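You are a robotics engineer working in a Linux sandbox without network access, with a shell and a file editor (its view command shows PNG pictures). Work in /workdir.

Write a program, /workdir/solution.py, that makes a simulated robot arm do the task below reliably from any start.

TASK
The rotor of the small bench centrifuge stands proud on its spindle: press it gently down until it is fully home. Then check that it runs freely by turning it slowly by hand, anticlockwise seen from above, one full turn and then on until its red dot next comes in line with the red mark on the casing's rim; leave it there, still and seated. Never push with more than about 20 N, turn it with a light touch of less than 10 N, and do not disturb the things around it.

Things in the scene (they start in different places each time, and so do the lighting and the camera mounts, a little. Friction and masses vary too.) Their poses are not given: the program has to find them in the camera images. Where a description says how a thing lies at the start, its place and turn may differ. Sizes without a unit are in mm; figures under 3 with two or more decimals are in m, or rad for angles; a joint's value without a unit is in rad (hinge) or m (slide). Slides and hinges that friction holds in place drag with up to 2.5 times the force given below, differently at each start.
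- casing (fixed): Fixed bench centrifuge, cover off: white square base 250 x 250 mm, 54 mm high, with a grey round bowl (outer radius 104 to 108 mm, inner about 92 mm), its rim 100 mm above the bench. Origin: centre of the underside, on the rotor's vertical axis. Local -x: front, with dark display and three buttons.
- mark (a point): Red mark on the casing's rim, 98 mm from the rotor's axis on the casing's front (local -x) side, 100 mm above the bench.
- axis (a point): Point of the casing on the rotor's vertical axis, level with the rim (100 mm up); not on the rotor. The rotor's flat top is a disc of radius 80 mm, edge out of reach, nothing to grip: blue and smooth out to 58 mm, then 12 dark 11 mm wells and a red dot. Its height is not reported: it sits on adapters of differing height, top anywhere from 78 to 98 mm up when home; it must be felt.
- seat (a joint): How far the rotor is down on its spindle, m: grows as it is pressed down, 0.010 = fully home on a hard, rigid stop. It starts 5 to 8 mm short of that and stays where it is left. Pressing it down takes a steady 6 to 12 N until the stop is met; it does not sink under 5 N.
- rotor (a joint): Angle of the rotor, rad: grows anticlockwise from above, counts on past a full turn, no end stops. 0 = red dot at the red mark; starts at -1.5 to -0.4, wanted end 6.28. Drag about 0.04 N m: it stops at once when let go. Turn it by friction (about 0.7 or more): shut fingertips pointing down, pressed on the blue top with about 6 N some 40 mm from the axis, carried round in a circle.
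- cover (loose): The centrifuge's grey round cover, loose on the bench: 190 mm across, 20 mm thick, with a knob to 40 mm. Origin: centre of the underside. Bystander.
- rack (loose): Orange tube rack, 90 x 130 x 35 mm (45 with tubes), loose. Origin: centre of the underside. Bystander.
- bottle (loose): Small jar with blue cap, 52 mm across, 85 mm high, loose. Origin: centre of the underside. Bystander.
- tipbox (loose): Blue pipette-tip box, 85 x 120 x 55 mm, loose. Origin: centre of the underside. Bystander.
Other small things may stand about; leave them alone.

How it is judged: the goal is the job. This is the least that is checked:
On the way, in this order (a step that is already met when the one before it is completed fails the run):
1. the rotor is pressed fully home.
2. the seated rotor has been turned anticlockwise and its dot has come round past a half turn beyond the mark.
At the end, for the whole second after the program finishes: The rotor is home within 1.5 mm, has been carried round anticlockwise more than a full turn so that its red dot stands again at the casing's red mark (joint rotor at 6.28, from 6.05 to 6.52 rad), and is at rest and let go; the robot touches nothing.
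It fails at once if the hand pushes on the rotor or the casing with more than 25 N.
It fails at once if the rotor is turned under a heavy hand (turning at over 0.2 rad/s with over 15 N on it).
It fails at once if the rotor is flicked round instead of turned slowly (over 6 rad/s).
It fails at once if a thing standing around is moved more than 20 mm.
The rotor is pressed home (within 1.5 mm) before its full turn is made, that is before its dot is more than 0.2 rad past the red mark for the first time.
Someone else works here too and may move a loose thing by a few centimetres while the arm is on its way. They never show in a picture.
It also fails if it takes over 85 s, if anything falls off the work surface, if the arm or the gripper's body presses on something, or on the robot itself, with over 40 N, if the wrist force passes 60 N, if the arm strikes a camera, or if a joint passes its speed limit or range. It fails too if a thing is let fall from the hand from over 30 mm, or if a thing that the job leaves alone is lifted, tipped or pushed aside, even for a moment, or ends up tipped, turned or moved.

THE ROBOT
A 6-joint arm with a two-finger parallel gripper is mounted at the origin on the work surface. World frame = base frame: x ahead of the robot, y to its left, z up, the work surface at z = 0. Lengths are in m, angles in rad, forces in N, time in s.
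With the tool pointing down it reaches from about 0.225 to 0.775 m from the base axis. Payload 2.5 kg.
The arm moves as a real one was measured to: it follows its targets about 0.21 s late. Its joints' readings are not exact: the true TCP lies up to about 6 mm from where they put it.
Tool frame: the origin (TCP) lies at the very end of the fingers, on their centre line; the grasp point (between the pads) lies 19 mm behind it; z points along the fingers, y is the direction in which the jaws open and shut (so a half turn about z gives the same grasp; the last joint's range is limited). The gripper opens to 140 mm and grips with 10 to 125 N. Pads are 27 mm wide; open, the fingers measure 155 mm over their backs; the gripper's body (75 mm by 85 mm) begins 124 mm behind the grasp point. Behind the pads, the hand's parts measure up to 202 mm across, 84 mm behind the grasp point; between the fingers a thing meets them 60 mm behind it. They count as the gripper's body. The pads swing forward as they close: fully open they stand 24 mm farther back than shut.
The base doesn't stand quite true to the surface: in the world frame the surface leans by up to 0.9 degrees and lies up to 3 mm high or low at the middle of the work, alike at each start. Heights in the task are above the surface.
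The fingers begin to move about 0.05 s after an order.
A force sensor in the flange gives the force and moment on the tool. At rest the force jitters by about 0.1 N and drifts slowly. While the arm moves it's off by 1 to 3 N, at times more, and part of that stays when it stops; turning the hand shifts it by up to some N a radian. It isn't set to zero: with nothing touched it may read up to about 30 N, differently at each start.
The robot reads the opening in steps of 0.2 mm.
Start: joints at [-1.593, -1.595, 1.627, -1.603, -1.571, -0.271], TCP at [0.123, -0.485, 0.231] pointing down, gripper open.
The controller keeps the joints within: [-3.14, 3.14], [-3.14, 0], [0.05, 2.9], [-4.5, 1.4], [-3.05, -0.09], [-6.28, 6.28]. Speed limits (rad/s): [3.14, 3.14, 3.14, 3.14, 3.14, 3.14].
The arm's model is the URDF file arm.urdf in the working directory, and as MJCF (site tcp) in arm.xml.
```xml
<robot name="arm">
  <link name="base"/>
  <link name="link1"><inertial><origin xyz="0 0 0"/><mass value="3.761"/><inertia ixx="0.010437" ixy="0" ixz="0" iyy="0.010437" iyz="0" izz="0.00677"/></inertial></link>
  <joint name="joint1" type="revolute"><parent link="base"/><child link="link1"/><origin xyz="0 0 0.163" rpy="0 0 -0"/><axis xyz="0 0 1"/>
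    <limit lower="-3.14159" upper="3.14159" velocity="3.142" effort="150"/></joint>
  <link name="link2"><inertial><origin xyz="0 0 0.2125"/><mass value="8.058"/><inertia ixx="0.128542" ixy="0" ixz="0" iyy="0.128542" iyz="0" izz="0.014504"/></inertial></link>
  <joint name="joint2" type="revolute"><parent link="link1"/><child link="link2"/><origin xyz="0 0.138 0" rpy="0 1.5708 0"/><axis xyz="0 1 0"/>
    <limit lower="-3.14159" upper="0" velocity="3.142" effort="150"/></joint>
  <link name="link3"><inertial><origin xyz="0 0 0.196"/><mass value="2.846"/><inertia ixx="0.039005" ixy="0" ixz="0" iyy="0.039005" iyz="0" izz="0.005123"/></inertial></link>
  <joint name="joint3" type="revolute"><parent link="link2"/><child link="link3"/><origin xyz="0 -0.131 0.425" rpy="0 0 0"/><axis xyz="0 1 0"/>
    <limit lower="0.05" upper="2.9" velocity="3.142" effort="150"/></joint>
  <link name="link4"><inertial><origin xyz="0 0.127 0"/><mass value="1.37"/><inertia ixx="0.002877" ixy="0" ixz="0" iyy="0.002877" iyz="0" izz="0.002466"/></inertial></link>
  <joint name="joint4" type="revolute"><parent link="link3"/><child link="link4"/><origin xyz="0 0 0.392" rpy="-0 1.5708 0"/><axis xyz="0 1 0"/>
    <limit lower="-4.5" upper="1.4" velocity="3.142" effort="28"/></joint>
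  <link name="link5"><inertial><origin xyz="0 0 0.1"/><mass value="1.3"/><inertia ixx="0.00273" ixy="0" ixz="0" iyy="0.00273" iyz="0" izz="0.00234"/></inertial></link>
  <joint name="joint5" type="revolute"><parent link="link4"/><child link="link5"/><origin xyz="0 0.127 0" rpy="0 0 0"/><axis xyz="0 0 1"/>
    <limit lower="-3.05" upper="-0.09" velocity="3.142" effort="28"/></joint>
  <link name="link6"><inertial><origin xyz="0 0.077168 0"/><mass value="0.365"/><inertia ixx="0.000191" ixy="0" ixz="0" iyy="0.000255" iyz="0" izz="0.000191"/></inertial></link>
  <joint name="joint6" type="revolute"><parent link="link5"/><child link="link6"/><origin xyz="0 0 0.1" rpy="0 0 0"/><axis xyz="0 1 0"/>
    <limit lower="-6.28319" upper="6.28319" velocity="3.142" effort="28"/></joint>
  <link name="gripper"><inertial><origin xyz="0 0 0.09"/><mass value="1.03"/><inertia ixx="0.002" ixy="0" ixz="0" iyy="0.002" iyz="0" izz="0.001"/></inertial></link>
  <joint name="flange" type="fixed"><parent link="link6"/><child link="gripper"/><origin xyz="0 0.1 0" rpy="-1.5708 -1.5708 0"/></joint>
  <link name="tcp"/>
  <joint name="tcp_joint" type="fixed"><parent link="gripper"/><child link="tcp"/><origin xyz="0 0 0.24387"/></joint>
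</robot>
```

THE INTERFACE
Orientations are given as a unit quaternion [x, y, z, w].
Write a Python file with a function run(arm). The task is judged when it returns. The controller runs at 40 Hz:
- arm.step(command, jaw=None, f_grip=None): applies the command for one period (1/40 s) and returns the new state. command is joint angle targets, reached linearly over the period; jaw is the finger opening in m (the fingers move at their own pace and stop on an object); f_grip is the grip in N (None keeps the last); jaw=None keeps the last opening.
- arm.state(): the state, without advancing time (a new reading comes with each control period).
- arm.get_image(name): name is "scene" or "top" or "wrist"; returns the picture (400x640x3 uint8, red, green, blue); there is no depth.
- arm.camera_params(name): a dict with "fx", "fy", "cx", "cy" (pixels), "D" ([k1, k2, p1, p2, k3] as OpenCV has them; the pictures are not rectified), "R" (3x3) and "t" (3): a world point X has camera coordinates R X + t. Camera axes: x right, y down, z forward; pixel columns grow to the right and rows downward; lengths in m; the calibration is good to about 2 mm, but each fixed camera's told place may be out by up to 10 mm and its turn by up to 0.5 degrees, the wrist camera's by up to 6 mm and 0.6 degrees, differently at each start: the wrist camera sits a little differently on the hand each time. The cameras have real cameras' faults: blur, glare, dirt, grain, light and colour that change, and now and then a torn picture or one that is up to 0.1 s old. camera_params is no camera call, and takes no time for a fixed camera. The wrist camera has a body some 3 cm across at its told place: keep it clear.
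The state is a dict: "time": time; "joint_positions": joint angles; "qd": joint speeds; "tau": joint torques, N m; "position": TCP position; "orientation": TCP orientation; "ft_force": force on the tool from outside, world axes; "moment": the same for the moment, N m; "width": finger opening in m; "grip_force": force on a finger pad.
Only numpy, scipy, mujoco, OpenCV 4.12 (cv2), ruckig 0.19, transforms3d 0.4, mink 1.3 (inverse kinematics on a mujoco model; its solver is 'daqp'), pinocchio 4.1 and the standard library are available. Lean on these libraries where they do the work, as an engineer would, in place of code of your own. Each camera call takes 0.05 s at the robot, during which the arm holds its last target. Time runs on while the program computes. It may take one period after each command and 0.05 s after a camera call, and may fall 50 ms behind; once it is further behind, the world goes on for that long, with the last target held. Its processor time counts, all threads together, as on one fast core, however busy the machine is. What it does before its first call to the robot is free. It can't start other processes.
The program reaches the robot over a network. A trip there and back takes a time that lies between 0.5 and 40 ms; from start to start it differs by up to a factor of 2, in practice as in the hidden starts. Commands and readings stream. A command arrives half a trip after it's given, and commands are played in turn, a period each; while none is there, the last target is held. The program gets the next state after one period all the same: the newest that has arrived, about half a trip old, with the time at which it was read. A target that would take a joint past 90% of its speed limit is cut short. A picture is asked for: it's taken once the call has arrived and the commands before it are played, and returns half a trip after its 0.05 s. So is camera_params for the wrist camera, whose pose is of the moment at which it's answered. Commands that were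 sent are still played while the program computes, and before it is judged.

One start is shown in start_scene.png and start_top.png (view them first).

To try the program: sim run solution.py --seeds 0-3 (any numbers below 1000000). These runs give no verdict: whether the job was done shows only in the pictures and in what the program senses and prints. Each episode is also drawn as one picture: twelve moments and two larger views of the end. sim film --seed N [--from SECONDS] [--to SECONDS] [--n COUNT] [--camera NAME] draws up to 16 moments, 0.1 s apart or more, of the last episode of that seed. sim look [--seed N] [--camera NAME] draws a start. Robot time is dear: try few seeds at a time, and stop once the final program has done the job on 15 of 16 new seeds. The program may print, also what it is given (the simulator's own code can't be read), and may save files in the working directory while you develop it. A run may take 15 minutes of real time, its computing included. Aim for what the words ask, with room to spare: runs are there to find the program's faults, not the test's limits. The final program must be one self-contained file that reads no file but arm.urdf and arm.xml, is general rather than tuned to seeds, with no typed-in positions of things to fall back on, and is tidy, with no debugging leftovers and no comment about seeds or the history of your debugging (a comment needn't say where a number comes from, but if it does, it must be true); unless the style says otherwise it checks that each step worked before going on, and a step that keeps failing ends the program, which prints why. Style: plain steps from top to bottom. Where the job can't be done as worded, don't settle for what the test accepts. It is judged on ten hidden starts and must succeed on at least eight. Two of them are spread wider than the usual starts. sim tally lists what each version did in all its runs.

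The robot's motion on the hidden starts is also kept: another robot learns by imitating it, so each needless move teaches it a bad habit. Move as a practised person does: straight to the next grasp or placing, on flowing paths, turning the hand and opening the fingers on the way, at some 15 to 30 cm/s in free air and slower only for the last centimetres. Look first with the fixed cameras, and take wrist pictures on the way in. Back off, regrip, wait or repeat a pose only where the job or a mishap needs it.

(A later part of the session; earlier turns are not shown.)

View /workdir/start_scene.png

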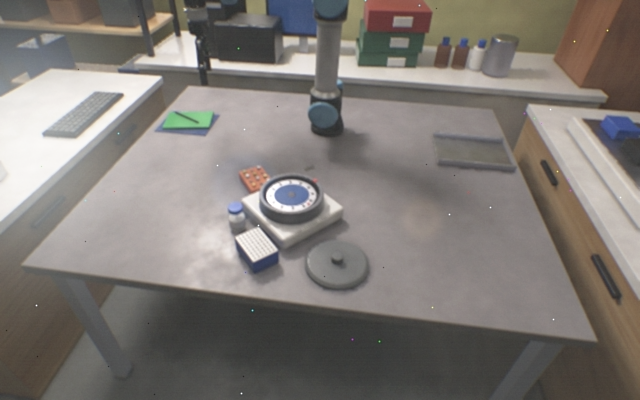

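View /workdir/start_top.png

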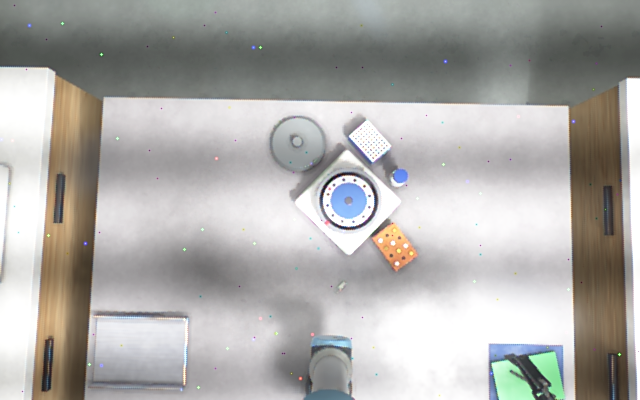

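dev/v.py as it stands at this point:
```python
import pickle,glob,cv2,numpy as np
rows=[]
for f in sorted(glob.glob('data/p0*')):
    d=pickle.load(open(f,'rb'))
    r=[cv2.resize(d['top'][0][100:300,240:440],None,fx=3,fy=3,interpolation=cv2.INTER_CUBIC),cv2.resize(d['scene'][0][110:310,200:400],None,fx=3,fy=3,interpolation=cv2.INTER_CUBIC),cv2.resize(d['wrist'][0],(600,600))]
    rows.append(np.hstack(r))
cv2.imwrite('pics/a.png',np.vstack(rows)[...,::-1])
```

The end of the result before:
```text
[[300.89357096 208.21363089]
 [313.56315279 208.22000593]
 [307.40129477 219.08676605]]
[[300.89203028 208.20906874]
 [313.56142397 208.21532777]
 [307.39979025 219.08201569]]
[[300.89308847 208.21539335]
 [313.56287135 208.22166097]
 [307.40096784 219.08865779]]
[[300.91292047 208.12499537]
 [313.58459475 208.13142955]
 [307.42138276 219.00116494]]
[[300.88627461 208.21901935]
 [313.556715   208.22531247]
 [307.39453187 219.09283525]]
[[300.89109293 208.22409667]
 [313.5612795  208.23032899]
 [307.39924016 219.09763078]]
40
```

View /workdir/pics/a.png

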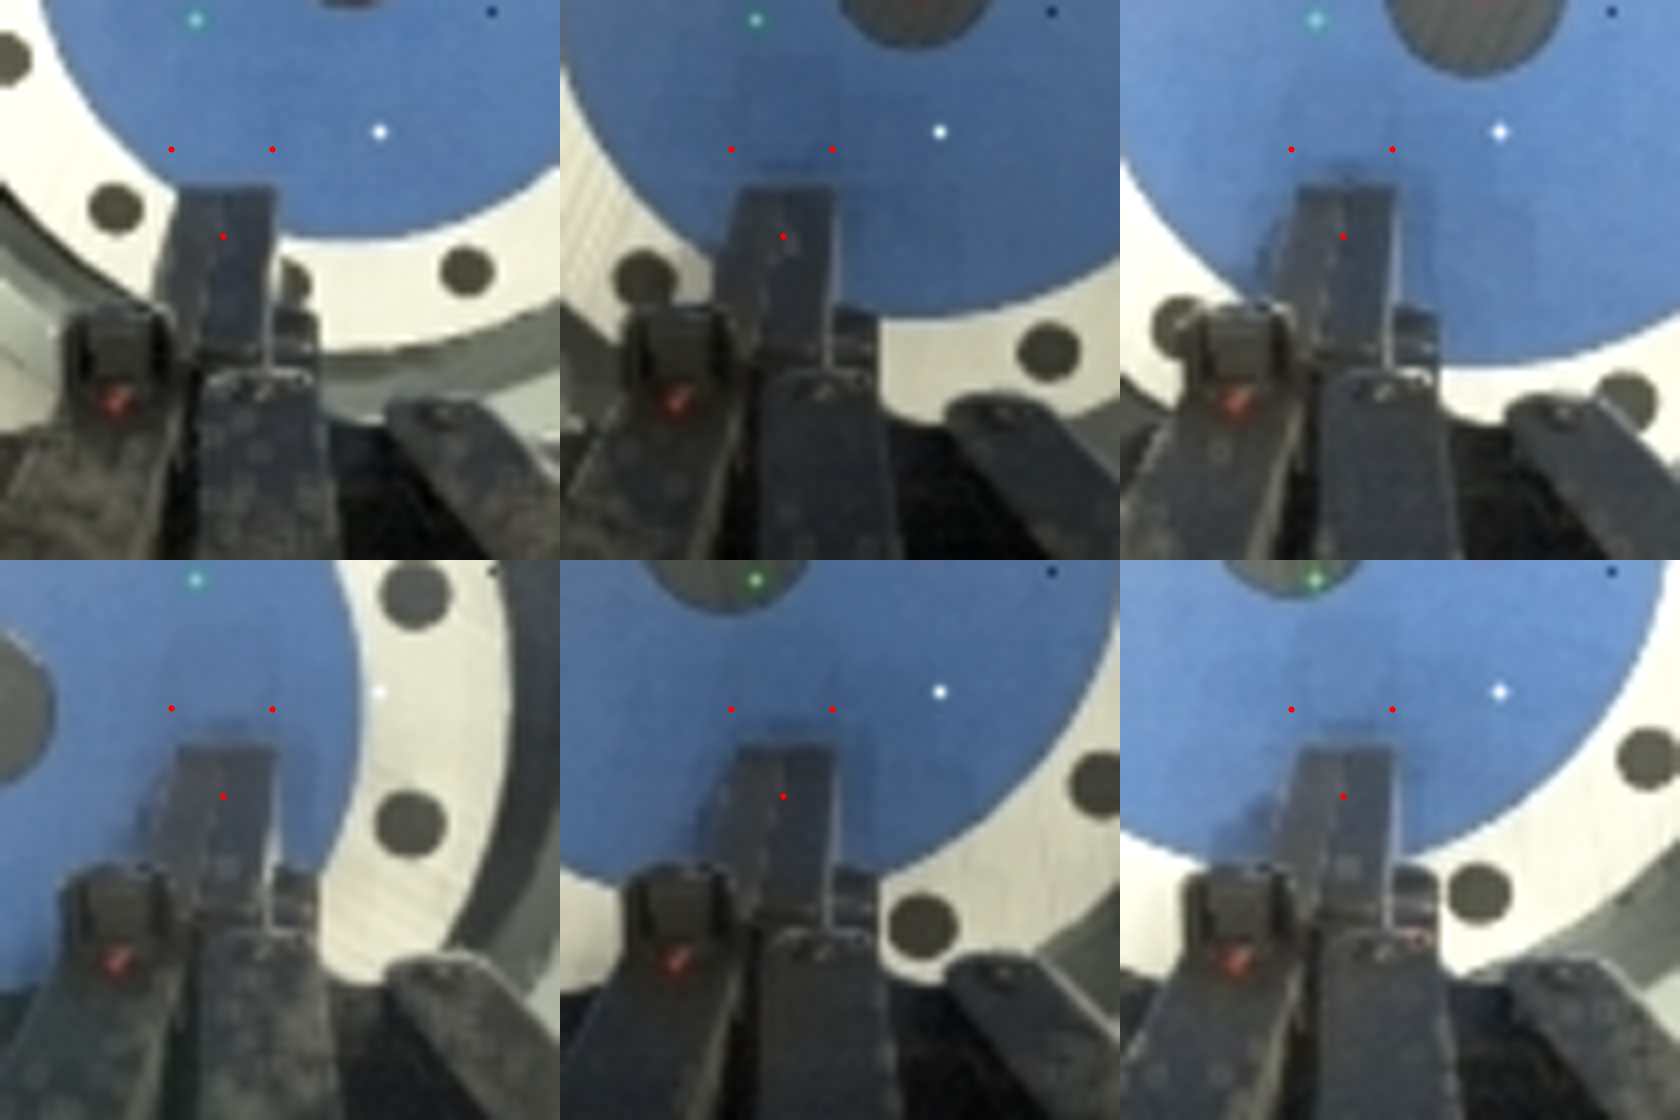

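```bash
cd /workdir; cat > solution.py <<'E'
"""Press a bench centrifuge's rotor home, then turn it by hand until its dot is at the mark.

The shut fingertips come down once on the rotor's blue top, press it onto its stop, ease off
and carry it round in a circle. The hand leans a little, so that only the pads' edge on the
camera's side touches ("the tip"): that edge slips little and the wrist camera can see it.
"""
from collections import deque, namedtuple

import cv2
import mink
import mujoco
import numpy as np
from ruckig import InputParameter, Ruckig, Trajectory
from scipy.optimize import least_squares
from scipy.spatial.transform import Rotation

DT = 1 / 40
TURN = 2 * np.pi

# The centrifuge (m)
BLUE_RADIUS = 0.058
DOT_RADIUS = 0.069
MARK_RADIUS = 0.098
RIM_HEIGHT = 0.100
TOP_HEIGHTS = (0.083, 0.106)      # rotor's top before it is pressed: lowest, highest
HEIGHT_DOUBT = 0.012              # bench and joint readings together
START_ANGLE = -0.95               # middle of the rotor's start angles, rad

# The hand
TIP = np.array([0.0135, 0.0, 0.0])    # middle of the touching edge, tool frame
TIP_WIDTH = 0.015
LEAN = 0.07                       # rad
GRIP = 40.0                       # N

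# The motion
LOOK_HEIGHT = 0.165               # the tip passes this height on the way in and ends there
CARRY_RADIUS = 0.042
FEEL_SPEED = 0.012                # m/s
PRESS_FORCE = 15.5                # N
CARRY_FORCE = 5.8                 # N
CARRY_SPEED = 0.65                # rad/s
CARRY_ACCELERATION = 0.9          # rad/s^2
ALIGNED = 0.07                    # rad between dot and mark

View = namedtuple("View", "image camera")
Sighting = namedtuple("Sighting", "centre mark dot tip view")


class StepFailed(Exception):
    """A step did not work; the message says why."""


def wrap(angle):
    return (angle + np.pi) % TURN - np.pi


def heading(angle):
    return np.array([np.cos(angle), np.sin(angle), 0.0])


def bearing(vector):
    return np.arctan2(vector[1], vector[0])


# ---------------------------------------------------------------- seeing

def colours_at(view, points):
    """The picture's colours at a 2-D array of world points."""
    cam = view.camera
    local = points @ cam["R"].T + cam["t"]
    x, y = local[..., 0] / local[..., 2], local[..., 1] / local[..., 2]
    k1, k2, p1, p2, k3 = cam["D"]
    r2 = x * x + y * y
    radial = 1 + r2 * (k1 + r2 * (k2 + r2 * k3))
    u = cam["fx"] * (x * radial + 2 * p1 * x * y + p2 * (r2 + 2 * x * x)) + cam["cx"]
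    v = cam["fy"] * (y * radial + 2 * p2 * x * y + p1 * (r2 + 2 * y * y)) + cam["cy"]
    return cv2.remap(view.image, u.astype(np.float32), v.astype(np.float32),
                     cv2.INTER_LINEAR).astype(np.float32)


def rings(centre, angles, radii):
    """Level points round a centre, indexed by angle and radius."""
    directions = np.stack([np.cos(angles), np.sin(angles), 0 * angles], -1)
    return centre + directions[:, None] * radii[None, :, None]


def lens(view):
    return -view.camera["R"].T @ view.camera["t"]


def blueness(rgb):
    return (rgb[..., 2] - rgb[..., 0]) / (rgb.sum(-1) + 30)


def search_disc(view, middle, reach):
    """Rough centre of the blue disc in its pale ring, on the level plane through `middle`."""
    cell = 0.004
    offsets = np.arange(-reach, reach, cell)
    grid = middle + np.stack(np.broadcast_arrays(offsets[:, None], offsets, 0.0), -1)
    half = 20
    radius = cell * np.hypot(*np.mgrid[-half:half + 1, -half:half + 1])
    blue = (radius > 0.018) & (radius < 0.052)
    pale = (radius > 0.062) & (radius < 0.078)
    pattern = (blue / blue.sum() - pale / pale.sum()).astype(np.float32)
    tint = blueness(colours_at(view, grid))
    score = (cv2.matchTemplate(tint, pattern, cv2.TM_CCORR)
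             * cv2.matchTemplate(tint, pattern, cv2.TM_CCOEFF_NORMED).clip(0))
    row, column = np.unravel_index(score.argmax(), score.shape)
    return grid[row + half, column + half]


def fit_disc(view, centre):
    """Fit a circle to the blue disc's edge on the level plane through `centre`.

    Returns the circle's centre and radius, or None if too little of the edge is found.
    """
    angles = np.arange(90) * TURN / 90
    radii = np.arange(0.036, 0.078, 0.0005)
    points = rings(centre, angles, radii)
    rgb = cv2.blur(colours_at(view, points), (3, 1))
    gap = 5
    inner, outer = rgb[:, :-2 * gap], rgb[:, 2 * gap:]
    rise = (outer[..., 0] - inner[..., 0]) * (blueness(inner) - blueness(outer) > 0.03)
    strength = rise.max(1)
    weight = (rise - 0.7 * strength[:, None]).clip(0)
    weight[np.abs(np.arange(rise.shape[1]) - rise.argmax(1)[:, None]) > gap] = 0
    clear = strength > max(8.0, 0.4 * np.percentile(strength, 80))
    if clear.sum() < 35:
        return None
    weight = weight[clear] / weight[clear].sum(1, keepdims=True)
    edge = np.einsum("ar,ark->ak", weight, points[clear, gap:-gap, :2])
    fit = least_squares(lambda c: np.hypot(*(edge - c[:2]).T) - c[2], [*centre[:2], BLUE_RADIUS],
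                        loss="cauchy", f_scale=0.001, max_nfev=15)
    if (np.abs(fit.fun) < 0.002).sum() < 35 or abs(fit.x[2] / BLUE_RADIUS - 1) > 0.15:
        return None
    return np.array([*fit.x[:2], centre[2]]), fit.x[2]


def find_red(view, centre, radius):
    """Direction from `centre` of the red patch at `radius`, or None if there is none."""
    count = 360
    angles = np.arange(count) * TURN / count
    rgb = colours_at(view, rings(centre, angles, radius + np.linspace(-0.004, 0.004, 5)))
    red, green, blue = np.moveaxis(rgb, -1, 0)
    redness = ((red - np.maximum(green, blue)) / (rgb.sum(-1) + 90)).mean(1)
    redness -= np.median(redness)
    span = round(0.005 / radius * count / TURN)
    window = np.arange(-span, span + 1)
    smooth = redness[(np.arange(count)[:, None] + window) % count].mean(1)
    peak = smooth.argmax()
    if smooth[peak] < 0.03:
        return None
    weight = smooth[(peak + window) % count].clip(0)
    return wrap((peak + weight @ window / weight.sum()) * TURN / count)


def find_mark(view, centre):
    return find_red(view, np.array([*centre[:2], RIM_HEIGHT]), MARK_RADIUS)


def find_tip(view, tip, yaw):
    """Where the dark fingertips end on the blue top, near the place `tip` told for them."""
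    cell, half = 0.0005, 48
    along, across = cell * np.mgrid[-half:half + 1, -half:half + 1]
    grid = tip + along[..., None] * heading(yaw) + across[..., None] * heading(yaw + np.pi / 2)
    blue = colours_at(view, grid)[..., 2].copy()
    reach = 24
    along, across = cell * np.mgrid[-reach:reach + 1, -reach:reach + 1]
    dark = (along < 0) & (np.abs(across) < TIP_WIDTH / 2)
    rows = slice(reach - 12, reach + 13)
    score = cv2.matchTemplate(blue[12:-12], (~dark[rows]).astype(np.float32), cv2.TM_CCOEFF_NORMED)
    row, column = np.unravel_index(score.argmax(), score.shape)
    return grid[row + reach, column + reach] if score.max() > 0.7 else None


def locate_centrifuge(arm):
    """The rotor's rough centre and the mark's direction, from the fixed cameras."""
    work_area = np.array([0.5, 0.0, np.mean(TOP_HEIGHTS)])
    for name in ("top", "top", "scene", "top", "scene"):
        view = View(arm.get_image(name), arm.camera_params(name))
        disc = fit_disc(view, search_disc(view, work_area, 0.5))
        mark = disc and find_mark(view, disc[0])
        if mark is not None:
            return disc[0], mark
    raise StepFailed("the fixed cameras do not show the rotor and the red mark")


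def sight_rotor(hand, guess):
    """One wrist picture of the rotor; None if unusable. Its `dot` is None when hidden."""
    view, tip = hand.look()
    disc = fit_disc(view, search_disc(view, guess, 0.125))
    if disc is None:
        return None
    centre = lens(view) + (disc[0] - lens(view)) * BLUE_RADIUS / disc[1]
    mark = find_mark(view, centre)
    if mark is None:
        return None
    return Sighting(centre, mark, find_red(view, centre, DOT_RADIUS), tip, view)


def sight_dot(hand, guess):
    """A wrist picture that shows both the dot and the mark."""
    for _ in range(6):
        seen = sight_rotor(hand, guess)
        if seen and seen.dot is not None:
            return seen
    raise StepFailed("the wrist camera does not show the rotor with its dot and mark")


# ---------------------------------------------------------------- moving and feeling

class Hand:
    """Drives the tip. A pose is x, y, z of the tip, the hand's yaw and its lean."""

    def __init__(self, arm):
        self.arm = arm
        self.joints = mink.Configuration(mujoco.MjModel.from_xml_path("arm.xml"))
        self.task = mink.FrameTask("tcp", "site", position_cost=1.0, orientation_cost=1.0)
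        self.state = arm.state()
        self.joints.update(self.state["joint_positions"])
        self.pose = np.array([*self.tip, bearing(self.rotation[:, 0]), 0.0])
        self.velocity = np.zeros(5)
        self.forces = deque([self.state["ft_force"]], maxlen=24)
        self.zero = self.state["ft_force"]
        camera = arm.camera_params("wrist")
        self.camera = dict(camera, R=camera["R"] @ self.rotation,
                           t=camera["R"] @ self.tip + camera["t"])

    @property
    def rotation(self):
        return Rotation.from_quat(self.state["orientation"]).as_matrix()

    @property
    def tip(self):
        return self.state["position"] + self.rotation @ TIP

    @property
    def push(self):
        """Downward push of the tip, N."""
        return (self.forces[-1][2] + self.forces[-2][2]) / 2 - self.zero[2]

    def tare(self):
        """Take the force from a moment ago as zero, so that a touch just begun still shows."""
        self.zero = np.median(list(self.forces)[:12], axis=0)

    def look(self):
        """A wrist picture with its camera in the world frame, and the tip's place."""
        rotation = self.camera["R"] @ self.rotation.T
        camera = dict(self.camera, R=rotation, t=self.camera["t"] - rotation @ self.tip)
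        return View(self.arm.get_image("wrist"), camera), self.tip

    def step(self, pose):
        """Command a pose for one period, fingers shut."""
        rotation = Rotation.from_euler("ZYX", [pose[3], pose[4], np.pi]).as_matrix()
        self.task.set_target(mink.SE3.from_rotation_and_translation(
            mink.SO3.from_matrix(rotation), pose[:3] - rotation @ TIP))
        for _ in range(2):
            rate = mink.solve_ik(self.joints, [self.task], 1.0, "daqp", damping=1e-6)
            self.joints.integrate_inplace(rate, 1.0)
        if np.linalg.norm(self.task.compute_error(self.joints)) > 0.002:
            raise StepFailed("the rotor is out of the arm's reach")
        self.state = self.arm.step(self.joints.q, jaw=0.0, f_grip=GRIP)
        self.forces.append(self.state["ft_force"])
        self.velocity = (pose - self.pose) / DT
        self.pose = np.array(pose)

    def path_to(self, place, yaw, lean, sinking=0.0):
        """The poses of a smooth move that arrives going down at `sinking` m/s."""
        way = np.abs(place[:2] - self.pose[:2]) + 0.01
        share = way / np.linalg.norm(way)
        plan = InputParameter(5)
        plan.current_position, plan.current_velocity = self.pose, self.velocity
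        plan.target_position, plan.target_velocity = [*place, yaw, lean], [0, 0, -sinking, 0, 0]
        plan.max_velocity = [*0.28 * share, 0.15, 1.2, 0.2]
        plan.max_acceleration = [*0.6 * share, 0.4, 2.0, 0.5]
        plan.max_jerk = [*2.0 * share, 2.0, 8.0, 2.0]
        path = Trajectory(5)
        Ruckig(5).calculate(plan, path)
        return [np.array(path.at_time(t)[0]) for t in np.arange(DT, path.duration + DT, DT)]

    def sink(self, speed):
        self.step(self.pose - [0, 0, speed * DT, 0, 0])

    def bear_down(self, force, place=None):
        """One period of steering the push towards `force`, the tip going to `place` if given."""
        change = (self.forces[-1][2] - self.forces[-3][2]) / 2
        rise = 0.00045 * np.clip(self.push - force, -8, 8) * DT + 0.00005 * change
        x, y = self.pose[:2] if place is None else place[:2]
        self.step(np.array([x, y, self.pose[2] + rise, *self.pose[3:]]))


# ---------------------------------------------------------------- the steps

def approach(hand, centre, mark):
    """Sweep in over the rotor, look on the way down and stop short just above its top.

    The camera faces the mark and the tip lands opposite the dot, so that the fingers hide
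    neither at the end of the turn. Returns the rotor's centre as the wrist camera saw it.
    """
    yaw = hand.pose[3] + wrap(mark - hand.pose[3])
    landing = CARRY_RADIUS * heading(mark + START_ANGLE + np.pi)
    for pose in hand.path_to(np.array([*(centre + landing)[:2], LOOK_HEIGHT]), yaw, LEAN, 0.05):
        hand.step(pose)

    centre = sight_dot(hand, centre).centre
    top = np.clip(centre[2], *TOP_HEIGHTS)
    above = np.array([*(centre + landing)[:2], top + HEIGHT_DOUBT + 0.003])
    hand.tare()
    for pose in hand.path_to(above, yaw, LEAN, FEEL_SPEED):
        hand.step(pose)
        if hand.push > 8:
            raise StepFailed("the fingers met something above the rotor")
    if hand.state["width"] > 0.004:
        raise StepFailed("the fingers did not shut")
    return centre


def touch_down(hand):
    """Sink until the rotor is felt."""
    while hand.push < 3.5:
        if hand.tip[2] < TOP_HEIGHTS[0] - HEIGHT_DOUBT - 0.003:
            raise StepFailed("no rotor was felt under the fingers")
        hand.sink(FEEL_SPEED)
        hand.tare()


def press_home(hand):
    """Press until the rotor has sunk and stands still under more than it takes to sink it."""
    start = hand.tip[2]
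    heights = deque(maxlen=12)
    for _ in range(round(10 / DT)):
        hand.bear_down(PRESS_FORCE)
        heights.append(hand.tip[2])
        if hand.push > PRESS_FORCE - 0.7 and len(heights) == 12 and np.ptp(heights) < 0.00015:
            if start - hand.tip[2] < 0.003:
                raise StepFailed("the rotor does not go down under a gentle press")
            return
    raise StepFailed("the rotor's stop was not felt")


def measure_axis(hand, centre):
    """The rotor's axis in the arm's coordinates, and the rotor's angle.

    Axis and tip are read from the same picture, which cancels the camera's mounting error.
    """
    for _ in range(4):
        seen = sight_dot(hand, centre)
        eye = lens(seen.view)
        told = eye + (seen.tip - eye) * (seen.centre[2] - eye[2]) / (seen.tip[2] - eye[2])
        tip = find_tip(seen.view, told, hand.pose[3])
        if tip is not None:
            break
    else:
        print("The fingertips do not stand out in the picture: using the camera's told mounting.")
        tip = told
    return seen.tip + seen.centre - tip, wrap(seen.dot - seen.mark)


def ease_off(hand):
    for _ in range(round(4 / DT)):
        hand.bear_down(CARRY_FORCE)
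        if hand.push < CARRY_FORCE + 1.0:
            return
    raise StepFailed("the push could not be eased to a light touch")


def turn_to_mark(hand, axis, rotor):
    """Carry the rotor round from the angle `rotor` until it has come to one full turn.

    The tip slips a little, so the wrist camera reads the dot now and then and the end of the
    circle is moved to suit.
    """
    radius = np.linalg.norm((hand.pose[:3] - axis)[:2])
    angle = bearing(hand.pose[:3] - axis)       # of the commanded tip round the axis
    lead = angle - rotor                        # of the tip over the rotor; grows with slip
    first_lead, speed = lead, 0.0

    def rotor_angle(seen):
        """The rotor's angle in a picture, and the tip's lead at that moment."""
        tip_angle = angle + wrap(bearing(seen.tip - axis) - angle)
        expected = tip_angle - lead
        read = expected + wrap(seen.dot - seen.mark - expected)
        return read, tip_angle - read

    def carry(place_angle):
        hand.bear_down(CARRY_FORCE, axis + radius * heading(place_angle))
        if hand.push > 12:
            raise StepFailed("the touch on the rotor became too heavy")
        if hand.state["time"] > 75:
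            raise StepFailed("time ran out before the dot came to the mark")

    checkpoints = deque([0.8, 4.9, 5.8])
    for _ in range(4):
        while abs(left := TURN + lead - angle) > 0.001:
            wanted = np.sign(left) * min(CARRY_SPEED, np.sqrt(CARRY_ACCELERATION * abs(left)))
            speed += np.clip(wanted - speed, -CARRY_ACCELERATION * DT, CARRY_ACCELERATION * DT)
            angle += np.sign(speed) * min(abs(speed) * DT, abs(left))
            radius += np.clip(CARRY_RADIUS - radius, -0.002 * DT, 0.002 * DT) * abs(speed)
            carry(angle)
            if checkpoints and angle - lead > checkpoints[0]:
                seen = sight_rotor(hand, axis)
                if seen and seen.dot is not None:
                    lead = rotor_angle(seen)[1]
                    checkpoints.popleft()
                else:
                    checkpoints[0] += 0.25
                if lead - first_lead > 2.5:
                    raise StepFailed("the rotor does not run freely: the fingertips slide on it")
        speed = 0.0
        for _ in range(round(0.3 / DT)):
            carry(angle)
        rotor, lead = rotor_angle(sight_dot(hand, axis))
        if abs(rotor - TURN) < ALIGNED:
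            return
    raise StepFailed("the dot could not be brought in line with the mark")


def lift_off(hand):
    for pose in hand.path_to(np.array([*hand.pose[:2], LOOK_HEIGHT]), *hand.pose[3:]):
        hand.step(pose)


def run(arm):
    hand = Hand(arm)
    try:
        centre, mark = locate_centrifuge(arm)
        centre = approach(hand, centre, mark)
        touch_down(hand)
        press_home(hand)
        axis, rotor = measure_axis(hand, centre)
        ease_off(hand)
        turn_to_mark(hand, axis, rotor)
        lift_off(hand)
        seen = sight_dot(hand, axis)
        offset = wrap(seen.dot - seen.mark)
        if abs(offset) > 2 * ALIGNED:
            raise StepFailed(f"after letting go the dot is {offset:+.2f} rad off the mark")
        print(f"Done: rotor home and turned, its dot {offset:+.3f} rad from the mark.")
    except StepFailed as failure:
        print(f"Stopped: {failure}.")
        if hand.pose[2] < LOOK_HEIGHT - 0.005:
            lift_off(hand)
E
cat > dev/tv.py <<'E'
import sys,pickle,glob,cv2,numpy as np,time
sys.path.insert(0,'.'); import solution as S
from scipy.spatial.transform import Rotation as Rot
d=pickle.load(open(sorted(glob.glob('data/p0*'))[0],'rb')); o=[]
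for f in sorted(glob.glob('looks/top*')):
    v=S.View(cv2.imread(f)[...,::-1].copy(),d['top_p']); t=time.process_time()
    c=S.search_disc(v,np.array([.5,0,.095]),.5); D=S.fit_disc(v,c); m=D and S.find_mark(v,D[0])
    print(f,c.round(3),D and (D[0].round(3),round(D[1],4)),m and round(np.degrees(S.wrap(m-np.pi))),round(time.process_time()-t,3))
    g=np.arange(-.16,.16,.0016); P=c+np.stack(np.broadcast_arrays(-g[:,None],-g,0.),-1); im=S.colours_at(v,P).astype(np.uint8)
    if m is not None: cv2.circle(im,(int(100-np.sin(m)*.098/.0016),int(100-np.cos(m)*.098/.0016)),10,(0,255,0),1)
    o.append(im)
while len(o)%8:o.append(o[0]*0)
cv2.imwrite('pics/a.png',np.vstack([np.hstack(o[i:i+8]) for i in range(0,len(o),8)])[...,::-1])
L,I=pickle.load(open(sorted(glob.glob('data/p1*'))[-1],'rb'))
class H:
    def look(s): return S.View(im,cp),tip
for n,im,cp,s in I[3:]:
    R=Rot.from_quat(s['orientation']).as_matrix(); tip=s['position']+R@S.TIP;t=time.process_time()
    x=S.sight_rotor(H(),np.array([.622,-.042,.095])); t=time.process_time()-t
    if x:
        eye=S.lens(x.view); told=eye+(tip-eye)*(x.centre[2]-eye[2])/(tip[2]-eye[2]); ft=S.find_tip(x.view,told,S.bearing(R[:,0]))
    print(x and (x.centre.round(4),round(x.mark,3),x.dot and round(S.wrap(x.dot-x.mark),3),ft if ft is None else (ft-told).round(4)),tip.round(4),round(t,3))
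E
python dev/tv.py
```

View /workdir/pics/a.png

```text
looks/top_10.png [ 0.576 -0.02   0.095] (array([ 0.575, -0.021,  0.095]), np.float64(0.0558)) -38 0.011
looks/top_11.png [ 0.6   -0.1    0.095] (array([ 0.6  , -0.1  ,  0.095]), np.float64(0.0538)) -42 0.009
looks/top_12.png [0.52  0.048 0.095] (array([0.524, 0.05 , 0.095]), np.float64(0.0564)) -15 0.007
looks/top_13.png [0.616 0.136 0.095] (array([0.616, 0.134, 0.095]), np.float64(0.0561)) -10 0.008
looks/top_14.png [ 0.524 -0.152  0.095] (array([ 0.526, -0.15 ,  0.095]), np.float64(0.0568)) 30 0.007
looks/top_15.png [0.528 0.14  0.095] (array([0.529, 0.14 , 0.095]), np.float64(0.0562)) -36 0.008
looks/top_16.png [0.584 0.    0.095] (array([0.582, 0.   , 0.095]), np.float64(0.0565)) -28 0.007
looks/top_17.png [ 0.564 -0.032  0.095] (array([ 0.564, -0.032,  0.095]), np.float64(0.0565)) -9 0.007
looks/top_18.png [0.596 0.056 0.095] (array([0.597, 0.056, 0.095]), np.float64(0.055)) -35 0.007
looks/top_19.png [0.52  0.152 0.095] (array([0.52 , 0.152, 0.095]), np.float64(0.0564)) -24 0.008
looks/top_20.png [ 0.632 -0.076  0.095] (array([ 0.633, -0.076,  0.095]), np.float64(0.0552)) -23 0.008
looks/top_21.png [ 0.564 -0.04   0.095] (array([ 0.566, -0.041,  0.095]), np.float64(0.0566)) -21 0.007
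looks/top_22.png [ 0.628 -0.096  0.095] (array([ 0.628, -0.094,  0.095]), np.float64(0.0577)) 16 0.007
looks/top_23.png [0.652 0.076 0.095] (array([0.643, 0.073, 0.095]), np.float64(0.0552)) -7 0.008
looks/top_24.png [ 0.548 -0.08   0.095] (array([ 0.547, -0.079,  0.095]), np.float64(0.0566)) 16 0.008
looks/top_25.png [ 0.616 -0.116  0.095] (array([ 0.618, -0.117,  0.095]), np.float64(0.0562)) 8 0.007
looks/top_26.png [ 0.584 -0.14   0.095] (array([ 0.584, -0.142,  0.095]), np.float64(0.0556)) 5 0.007
looks/top_27.png [0.556 0.032 0.095] (array([0.554, 0.034, 0.095]), np.float64(0.0557)) -26 0.007
looks/top_28.png [0.508 0.064 0.095] (array([0.507, 0.065, 0.095]), np.float64(0.0562)) -12 0.007
looks/top_29.png [0.528 0.044 0.095] (array([0.527, 0.045, 0.095]), np.float64(0.0569)) -31 0.007
looks/top_30.png [0.616 0.068 0.095] (array([0.616, 0.069, 0.095]), np.float64(0.0569)) 22 0.007
looks/top_31.png [ 0.644 -0.088  0.095] (array([ 0.645, -0.087,  0.095]), np.float64(0.0551)) 18 0.007
looks/top_32.png [ 0.58  -0.1    0.095] (array([ 0.58 , -0.1  ,  0.095]), np.float64(0.0573)) -3 0.006
looks/top_33.png [ 0.636 -0.04   0.095] (array([ 0.636, -0.042,  0.095]), np.float64(0.0579)) -34 0.007
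looks/top_34.png [ 0.532 -0.016  0.095] (array([ 0.531, -0.014,  0.095]), np.float64(0.0556)) 5 0.007
looks/top_35.png [ 0.524 -0.116  0.095] (array([ 0.526, -0.114,  0.095]), np.float64(0.057)) 2 0.007
looks/top_36.png [ 0.604 -0.072  0.095] (array([ 0.606, -0.071,  0.095]), np.float64(0.0564)) -7 0.007
looks/top_37.png [ 0.644 -0.068  0.095] (array([ 0.642, -0.068,  0.095]), np.float64(0.0568)) -1 0.007
looks/top_38.png [ 0.544 -0.144  0.095] (array([ 0.543, -0.145,  0.095]), np.float64(0.0568)) 14 0.007
looks/top_39.png [ 0.536 -0.056  0.095] (array([ 0.537, -0.056,  0.095]), np.float64(0.0554)) -5 0.007
looks/top_40.png [ 0.596 -0.02   0.095] (array([ 0.595, -0.019,  0.095]), np.float64(0.0562)) -39 0.007
looks/top_41.png [ 0.564 -0.016  0.095] (array([ 0.561, -0.015,  0.095]), np.float64(0.057)) 33 0.007
looks/top_42.png [0.536 0.032 0.095] (array([0.535, 0.033, 0.095]), np.float64(0.0573)) 29 0.007
looks/top_43.png [ 0.576 -0.24   0.095] (array([ 0.575, -0.241,  0.095]), np.float64(0.0576)) 9 0.007
looks/top_44.png [ 0.564 -0.012  0.095] (array([ 0.564, -0.012,  0.095]), np.float64(0.0561)) 30 0.008
looks/top_45.png [0.512 0.036 0.095] (array([0.512, 0.038, 0.095]), np.float64(0.0562)) 37 0.007
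looks/top_46.png [ 0.604 -0.06   0.095] (array([ 0.603, -0.062,  0.095]), np.float64(0.0562)) -6 0.007
looks/top_47.png [0.652 0.1   0.095] (array([0.653, 0.101, 0.095]), np.float64(0.0571)) -21 0.008
looks/top_48.png [0.664 0.1   0.095] (array([0.665, 0.101, 0.095]), np.float64(0.0572)) 36 0.007
looks/top_49.png [ 0.612 -0.028  0.095] (array([ 0.613, -0.026,  0.095]), np.float64(0.0566)) -18 0.008
(array([ 0.6214, -0.0403,  0.0996]), np.float64(2.76), np.float64(-0.459), array([ 0.0072, -0.0009,  0.    ])) [ 0.6353 -0.0674  0.16  ] 0.004
(array([ 0.6212, -0.0399,  0.1006]), np.float64(2.76), np.float64(-0.459), array([ 0.0057, -0.0019,  0.    ])) [ 0.6353 -0.0674  0.12  ] 0.004
(array([ 0.6214, -0.0396,  0.0932]), np.float64(2.773), np.float64(-0.468), array([ 0.0048, -0.0015,  0.    ])) [ 0.6357 -0.0672  0.0923] 0.004
(array([ 0.6221, -0.0386,  0.0931]), np.float64(2.773), np.float64(-0.259), array([ 0.0046, -0.002 ,  0.    ])) [ 0.643  -0.0587  0.0931] 0.004
(array([ 0.6212, -0.0382,  0.0938]), np.float64(2.774), np.float64(0.175), array([ 0.0046, -0.002 ,  0.    ])) [ 0.6497 -0.0401  0.0934] 0.004
(array([ 0.6202, -0.0378,  0.0935]), np.float64(2.775), np.float64(0.579), array([ 0.0048, -0.0015,  0.    ])) [ 0.6466 -0.0207  0.0935] 0.004
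(array([ 0.6198, -0.0388,  0.0948]), np.float64(2.776), np.float64(0.994), array([ 0.0048, -0.0015,  0.    ])) [ 0.6346 -0.0048  0.0935] 0.004
(array([ 0.6194, -0.0396,  0.095 ]), np.float64(2.776), np.float64(1.398), array([ 0.0048, -0.0015,  0.    ])) [0.6164 0.0033 0.0934] 0.004
(array([ 0.6194, -0.0404,  0.0952]), np.float64(2.776), np.float64(1.848), array([ 0.0048, -0.0015,  0.    ])) [0.5966 0.0017 0.0933] 0.004
(array([ 0.6197, -0.0412,  0.0949]), np.float64(2.774), None, array([ 0.0046, -0.0019,  0.    ])) [ 0.5798 -0.0094  0.0932] 0.004
(array([ 0.6204, -0.0422,  0.0947]), np.float64(2.773), None, array([ 0.0046, -0.002 ,  0.    ])) [ 0.5707 -0.0276  0.0931] 0.004
(array([ 0.6216, -0.0415,  0.0938]), np.float64(2.76), None, array([ 0.0048, -0.0015,  0.    ])) [ 0.5718 -0.0473  0.0929] 0.004
(array([ 0.6219, -0.0412,  0.0943]), np.float64(2.759), np.float64(-1.781), array([ 0.0048, -0.0015,  0.    ])) [ 0.5817 -0.064   0.0928] 0.004
(array([ 0.6224, -0.0406,  0.094 ]), np.float64(2.759), np.float64(-1.31), array([ 0.0048, -0.0015,  0.    ])) [ 0.5984 -0.074   0.0927] 0.004
(array([ 0.6232, -0.0396,  0.0937]), np.float64(2.759), np.float64(-0.893), array([ 0.0048, -0.0015,  0.    ])) [ 0.6179 -0.0752  0.0928] 0.004
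(array([ 0.6224, -0.0389,  0.0931]), np.float64(2.773), np.float64(-0.484), array([ 0.0048, -0.0015,  0.    ])) [ 0.6355 -0.0669  0.093 ] 0.004
(array([ 0.6217, -0.0384,  0.0939]), np.float64(2.773), np.float64(-0.067), array([ 0.0046, -0.002 ,  0.    ])) [ 0.647  -0.0511  0.0933] 0.004
(array([ 0.621 , -0.0394,  0.0944]), np.float64(2.774), np.float64(0.139), array([ 0.0046, -0.002 ,  0.    ])) [ 0.6493 -0.0432  0.0934] 0.003
(array([ 0.6212, -0.0398,  0.0933]), np.float64(2.774), np.float64(0.141), array([ 0.0053, -0.0017,  0.    ])) [ 0.6491 -0.0427  0.1075] 0.003
```

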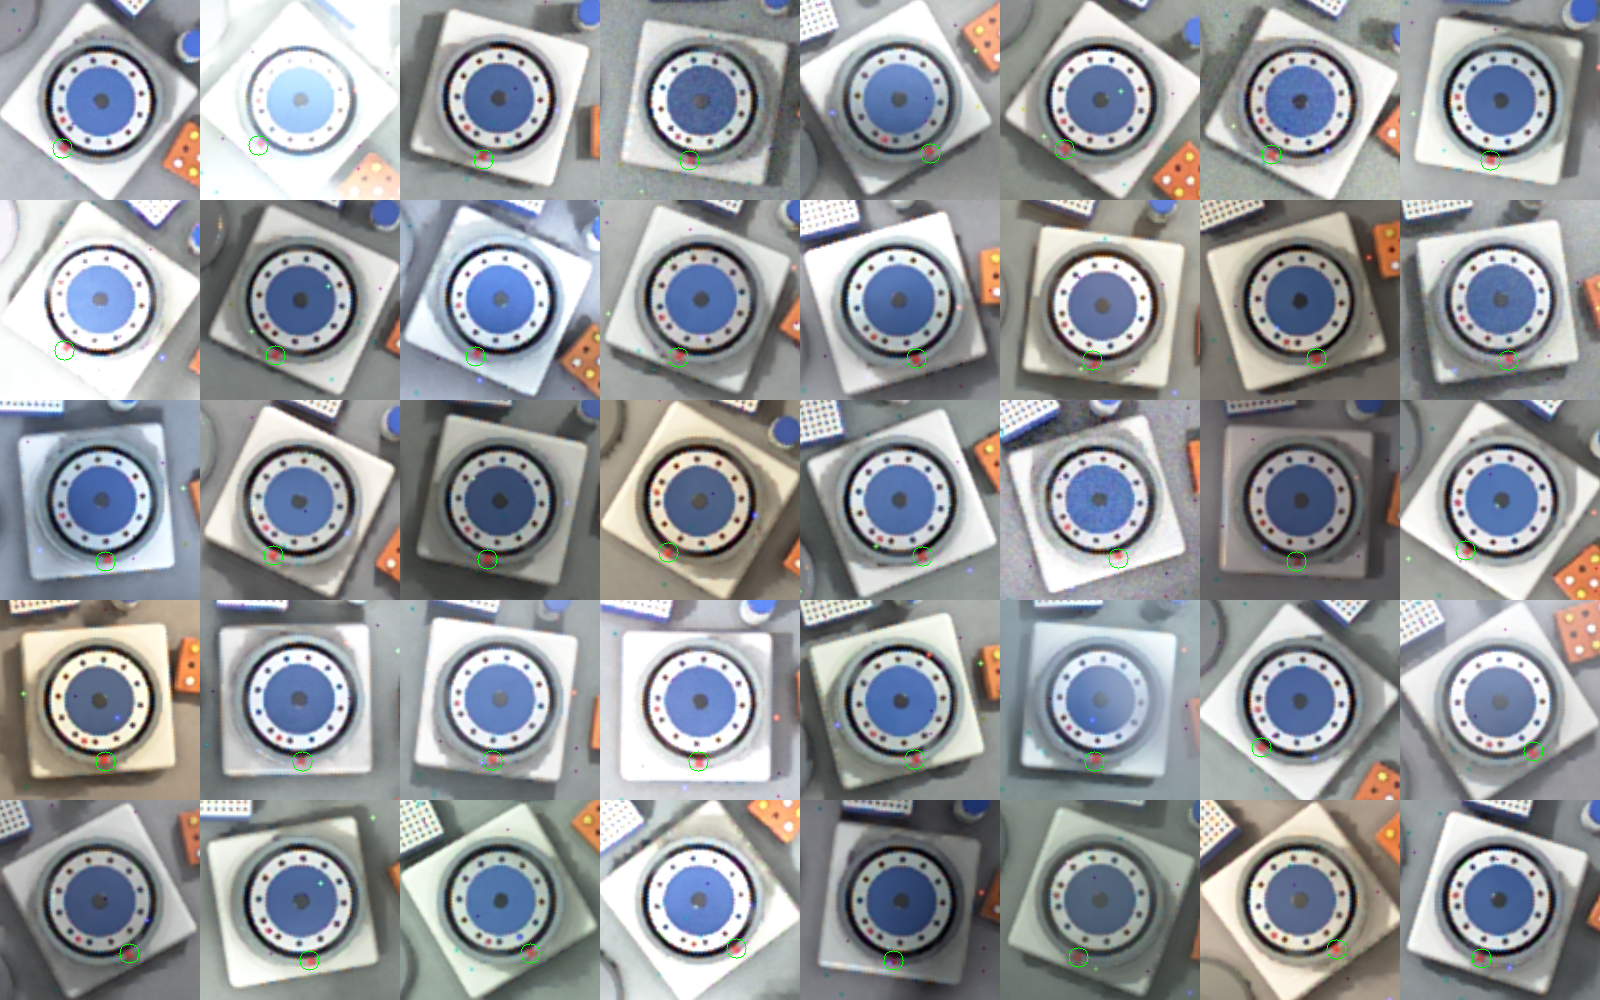

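```bash
cd /workdir; cat > dev/tr.py <<'E'
import sys,pickle,glob,cv2,numpy as np,time
sys.path.insert(0,'.'); import solution as S
d=pickle.load(open(sorted(glob.glob('data/p0*'))[0],'rb')); res=[]
for f in sorted(glob.glob('looks/top*')):
    v=S.View(cv2.imread(f)[...,::-1].copy(),d['top_p'])
    c=S.fit_disc(v,S.search_disc(v,np.array([.5,0,.095]),.5))[0]; c[2]=.1
    rgb=S.colours_at(v,S.rings(c,np.radians(np.arange(360)),.098+np.linspace(-.004,.004,5))); R,G,B=np.moveaxis(rgb,-1,0); r=[]
    for x in (R-np.maximum(G,B),R-G,R-(G+B)/2):
        x=(x/(rgb.sum(-1)+90)).mean(1); x-=np.median(x); x=x[(np.arange(360)[:,None]+np.arange(-3,4))%360].mean(1); p=x.argmax(); r+=[x[p],np.roll(x,-p)[15:-15].max()]
    res.append(r)
res=np.array(res); print(np.sort(res[:,::2],0)[:4].round(3)); print(np.sort(res[:,1::2],0)[-4:].round(3)); print(np.sort(res[:,::2]/res[:,1::2],0)[:4].round(1))
E
python dev/tr.py
cat > dev/wrap.py <<'E'

_run=run
class _Log:
    def __init__(s,a): s.a=a; s.L=[]; s.I=[]; s.tag='start'; s.hand=None
    def state(s): return s.a.state()
    def camera_params(s,n): return s.a.camera_params(n)
    def get_image(s,n):
        im=s.a.get_image(n); s.I.append((n,s.tag,im,s.a.state()['time'])); return im
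    def step(s,q,**k):
        st=s.a.step(q,**k); s.L.append((s.tag,np.array(q),st,s.hand.pose.copy(),s.hand.zero.copy())); return st
def run(arm):
    import pickle,time
    lg=_Log(arm); G=globals(); SS=[]; R={}
    def tagged(n,f):
        def g(*a,**k):
            lg.tag=n
            if isinstance(a[0],Hand): lg.hand=a[0]
            R[n]=f(*a,**k); return R[n]
        return g
    for n in "locate_centrifuge approach touch_down press_home measure_axis ease_off turn_to_mark lift_off".split(): G[n]=tagged(n,G[n])
    sr=G['sight_rotor']
    def s2(h,*a,**k):
        x=sr(h,*a,**k); SS.append((lg.tag,h.state['time'],x and tuple(x[:4])+(tuple(x[4]),))); return x
    G['sight_rotor']=s2
    try: _run(lg)
    finally: pickle.dump((lg.L,lg.I,SS,R),open("/workdir/data/r_%d.pkl"%(time.time()*1000),"wb"))
E
cat > dev/rep.py <<'E'
import pickle,glob,cv2,numpy as np,sys
np.set_printoptions(suppress=True,linewidth=200)
n=int(sys.argv[1]); verbose=len(sys.argv)>2; rows=[]
for f in sorted(glob.glob('data/r_*'))[-n:]:
    L,I,SS,R=pickle.load(open(f,'rb')); print('==',f,R.get('locate_centrifuge'))
    if not L: continue
    tags=list(dict.fromkeys(l[0] for l in L)); z0=L[-1][4]
    for t in tags:
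        X=[l for l in L if l[0]==t]; F=np.array([l[2]['ft_force']-(l[4]) for l in X]); F=np.array([F[max(0,i-1):i+1].mean(0) for i in range(len(F))])
        print('  %-13s t %.1f-%.1f z %.1f->%.1f fz %.1f..%.1f (end %.1f) lat mean %.1f max %.1f tot max %.1f'%(t,X[0][2]['time'],X[-1][2]['time'],X[0][2]['position'][2]*1e3,X[-1][2]['position'][2]*1e3,F[:,2].min(),F[:,2].max(),F[-1,2],np.hypot(F[:,0],F[:,1]).mean(),np.hypot(F[:,0],F[:,1]).max(),np.linalg.norm(F,axis=1).max()))
    ax=R.get('measure_axis')
    if ax: print('  axis',(ax[0]*1e3).round(1),'corr',((ax[0]-[s for s in SS if s[0]=='measure_axis'][-1][2][0])*1e3).round(1),'hover',(R['approach']*1e3).round(1))
    print('  ',' | '.join('%s %.1f '%(t[:4],tm)+('None' if not x else 'nodot' if x[2] is None else '%.2f slip %.2f'%((x[2]-x[1]+np.pi)%(2*np.pi)-np.pi,(np.arctan2(*(x[3]-(ax[0] if ax else x[0]))[1::-1])-x[2])%(2*np.pi)-np.pi)) for t,tm,x in SS))
    if verbose:
        for l in L[::8]: print(l[0][:5],'%.2f'%l[2]['time'],(l[3][:3]*1e3).round(1),l[3][3:].round(2),(l[2]['ft_force']-z0).round(1))
    w=[i[2][60:300,200:440] for i in I if i[0]=='wrist'][:8]
    while len(w)<8: w.append(np.zeros((240,240,3),np.uint8))
    rows.append(np.hstack(w))
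cv2.imwrite('pics/a.png',np.vstack(rows)[...,::-1])
E
cat > dev/go.sh <<'E'
cat solution.py dev/wrap.py > dev/logged.py; sim run dev/logged.py --seeds $1
E
sh dev/go.sh 11; python dev/rep.py 1 v
```

View /workdir/pics/a.png

```text
[[0.031 0.049 0.04 ]
 [0.064 0.068 0.065]
 [0.1   0.131 0.124]
 [0.133 0.136 0.135]]
[[0.028 0.025 0.027]
 [0.034 0.037 0.027]
 [0.038 0.037 0.039]
 [0.052 0.05  0.051]]
[[3.7 4.2 3.7]
 [4.4 4.7 4.5]
 [4.8 5.8 6. ]
 [4.9 7.8 7.1]]
seed 11: ran (1.73 s)
  peaks (forces smoothed over 0.04 s; joint_speed as a share of its limit): {'wrist_N': 0.02, 'joint_speed': 0.0}
  printed:
    Stopped: the fixed cameras do not show the rotor and the red mark.
1 run
== data/r_1799213355309.pkl None
Traceback (most recent call last):
  File "/workdir/dev/rep.py", line 19, in <module>
    cv2.imwrite('pics/a.png',np.vstack(rows)[...,::-1])
                             ~~~~~~~~~^^^^^^
ValueError: need at least one array to concatenate
```

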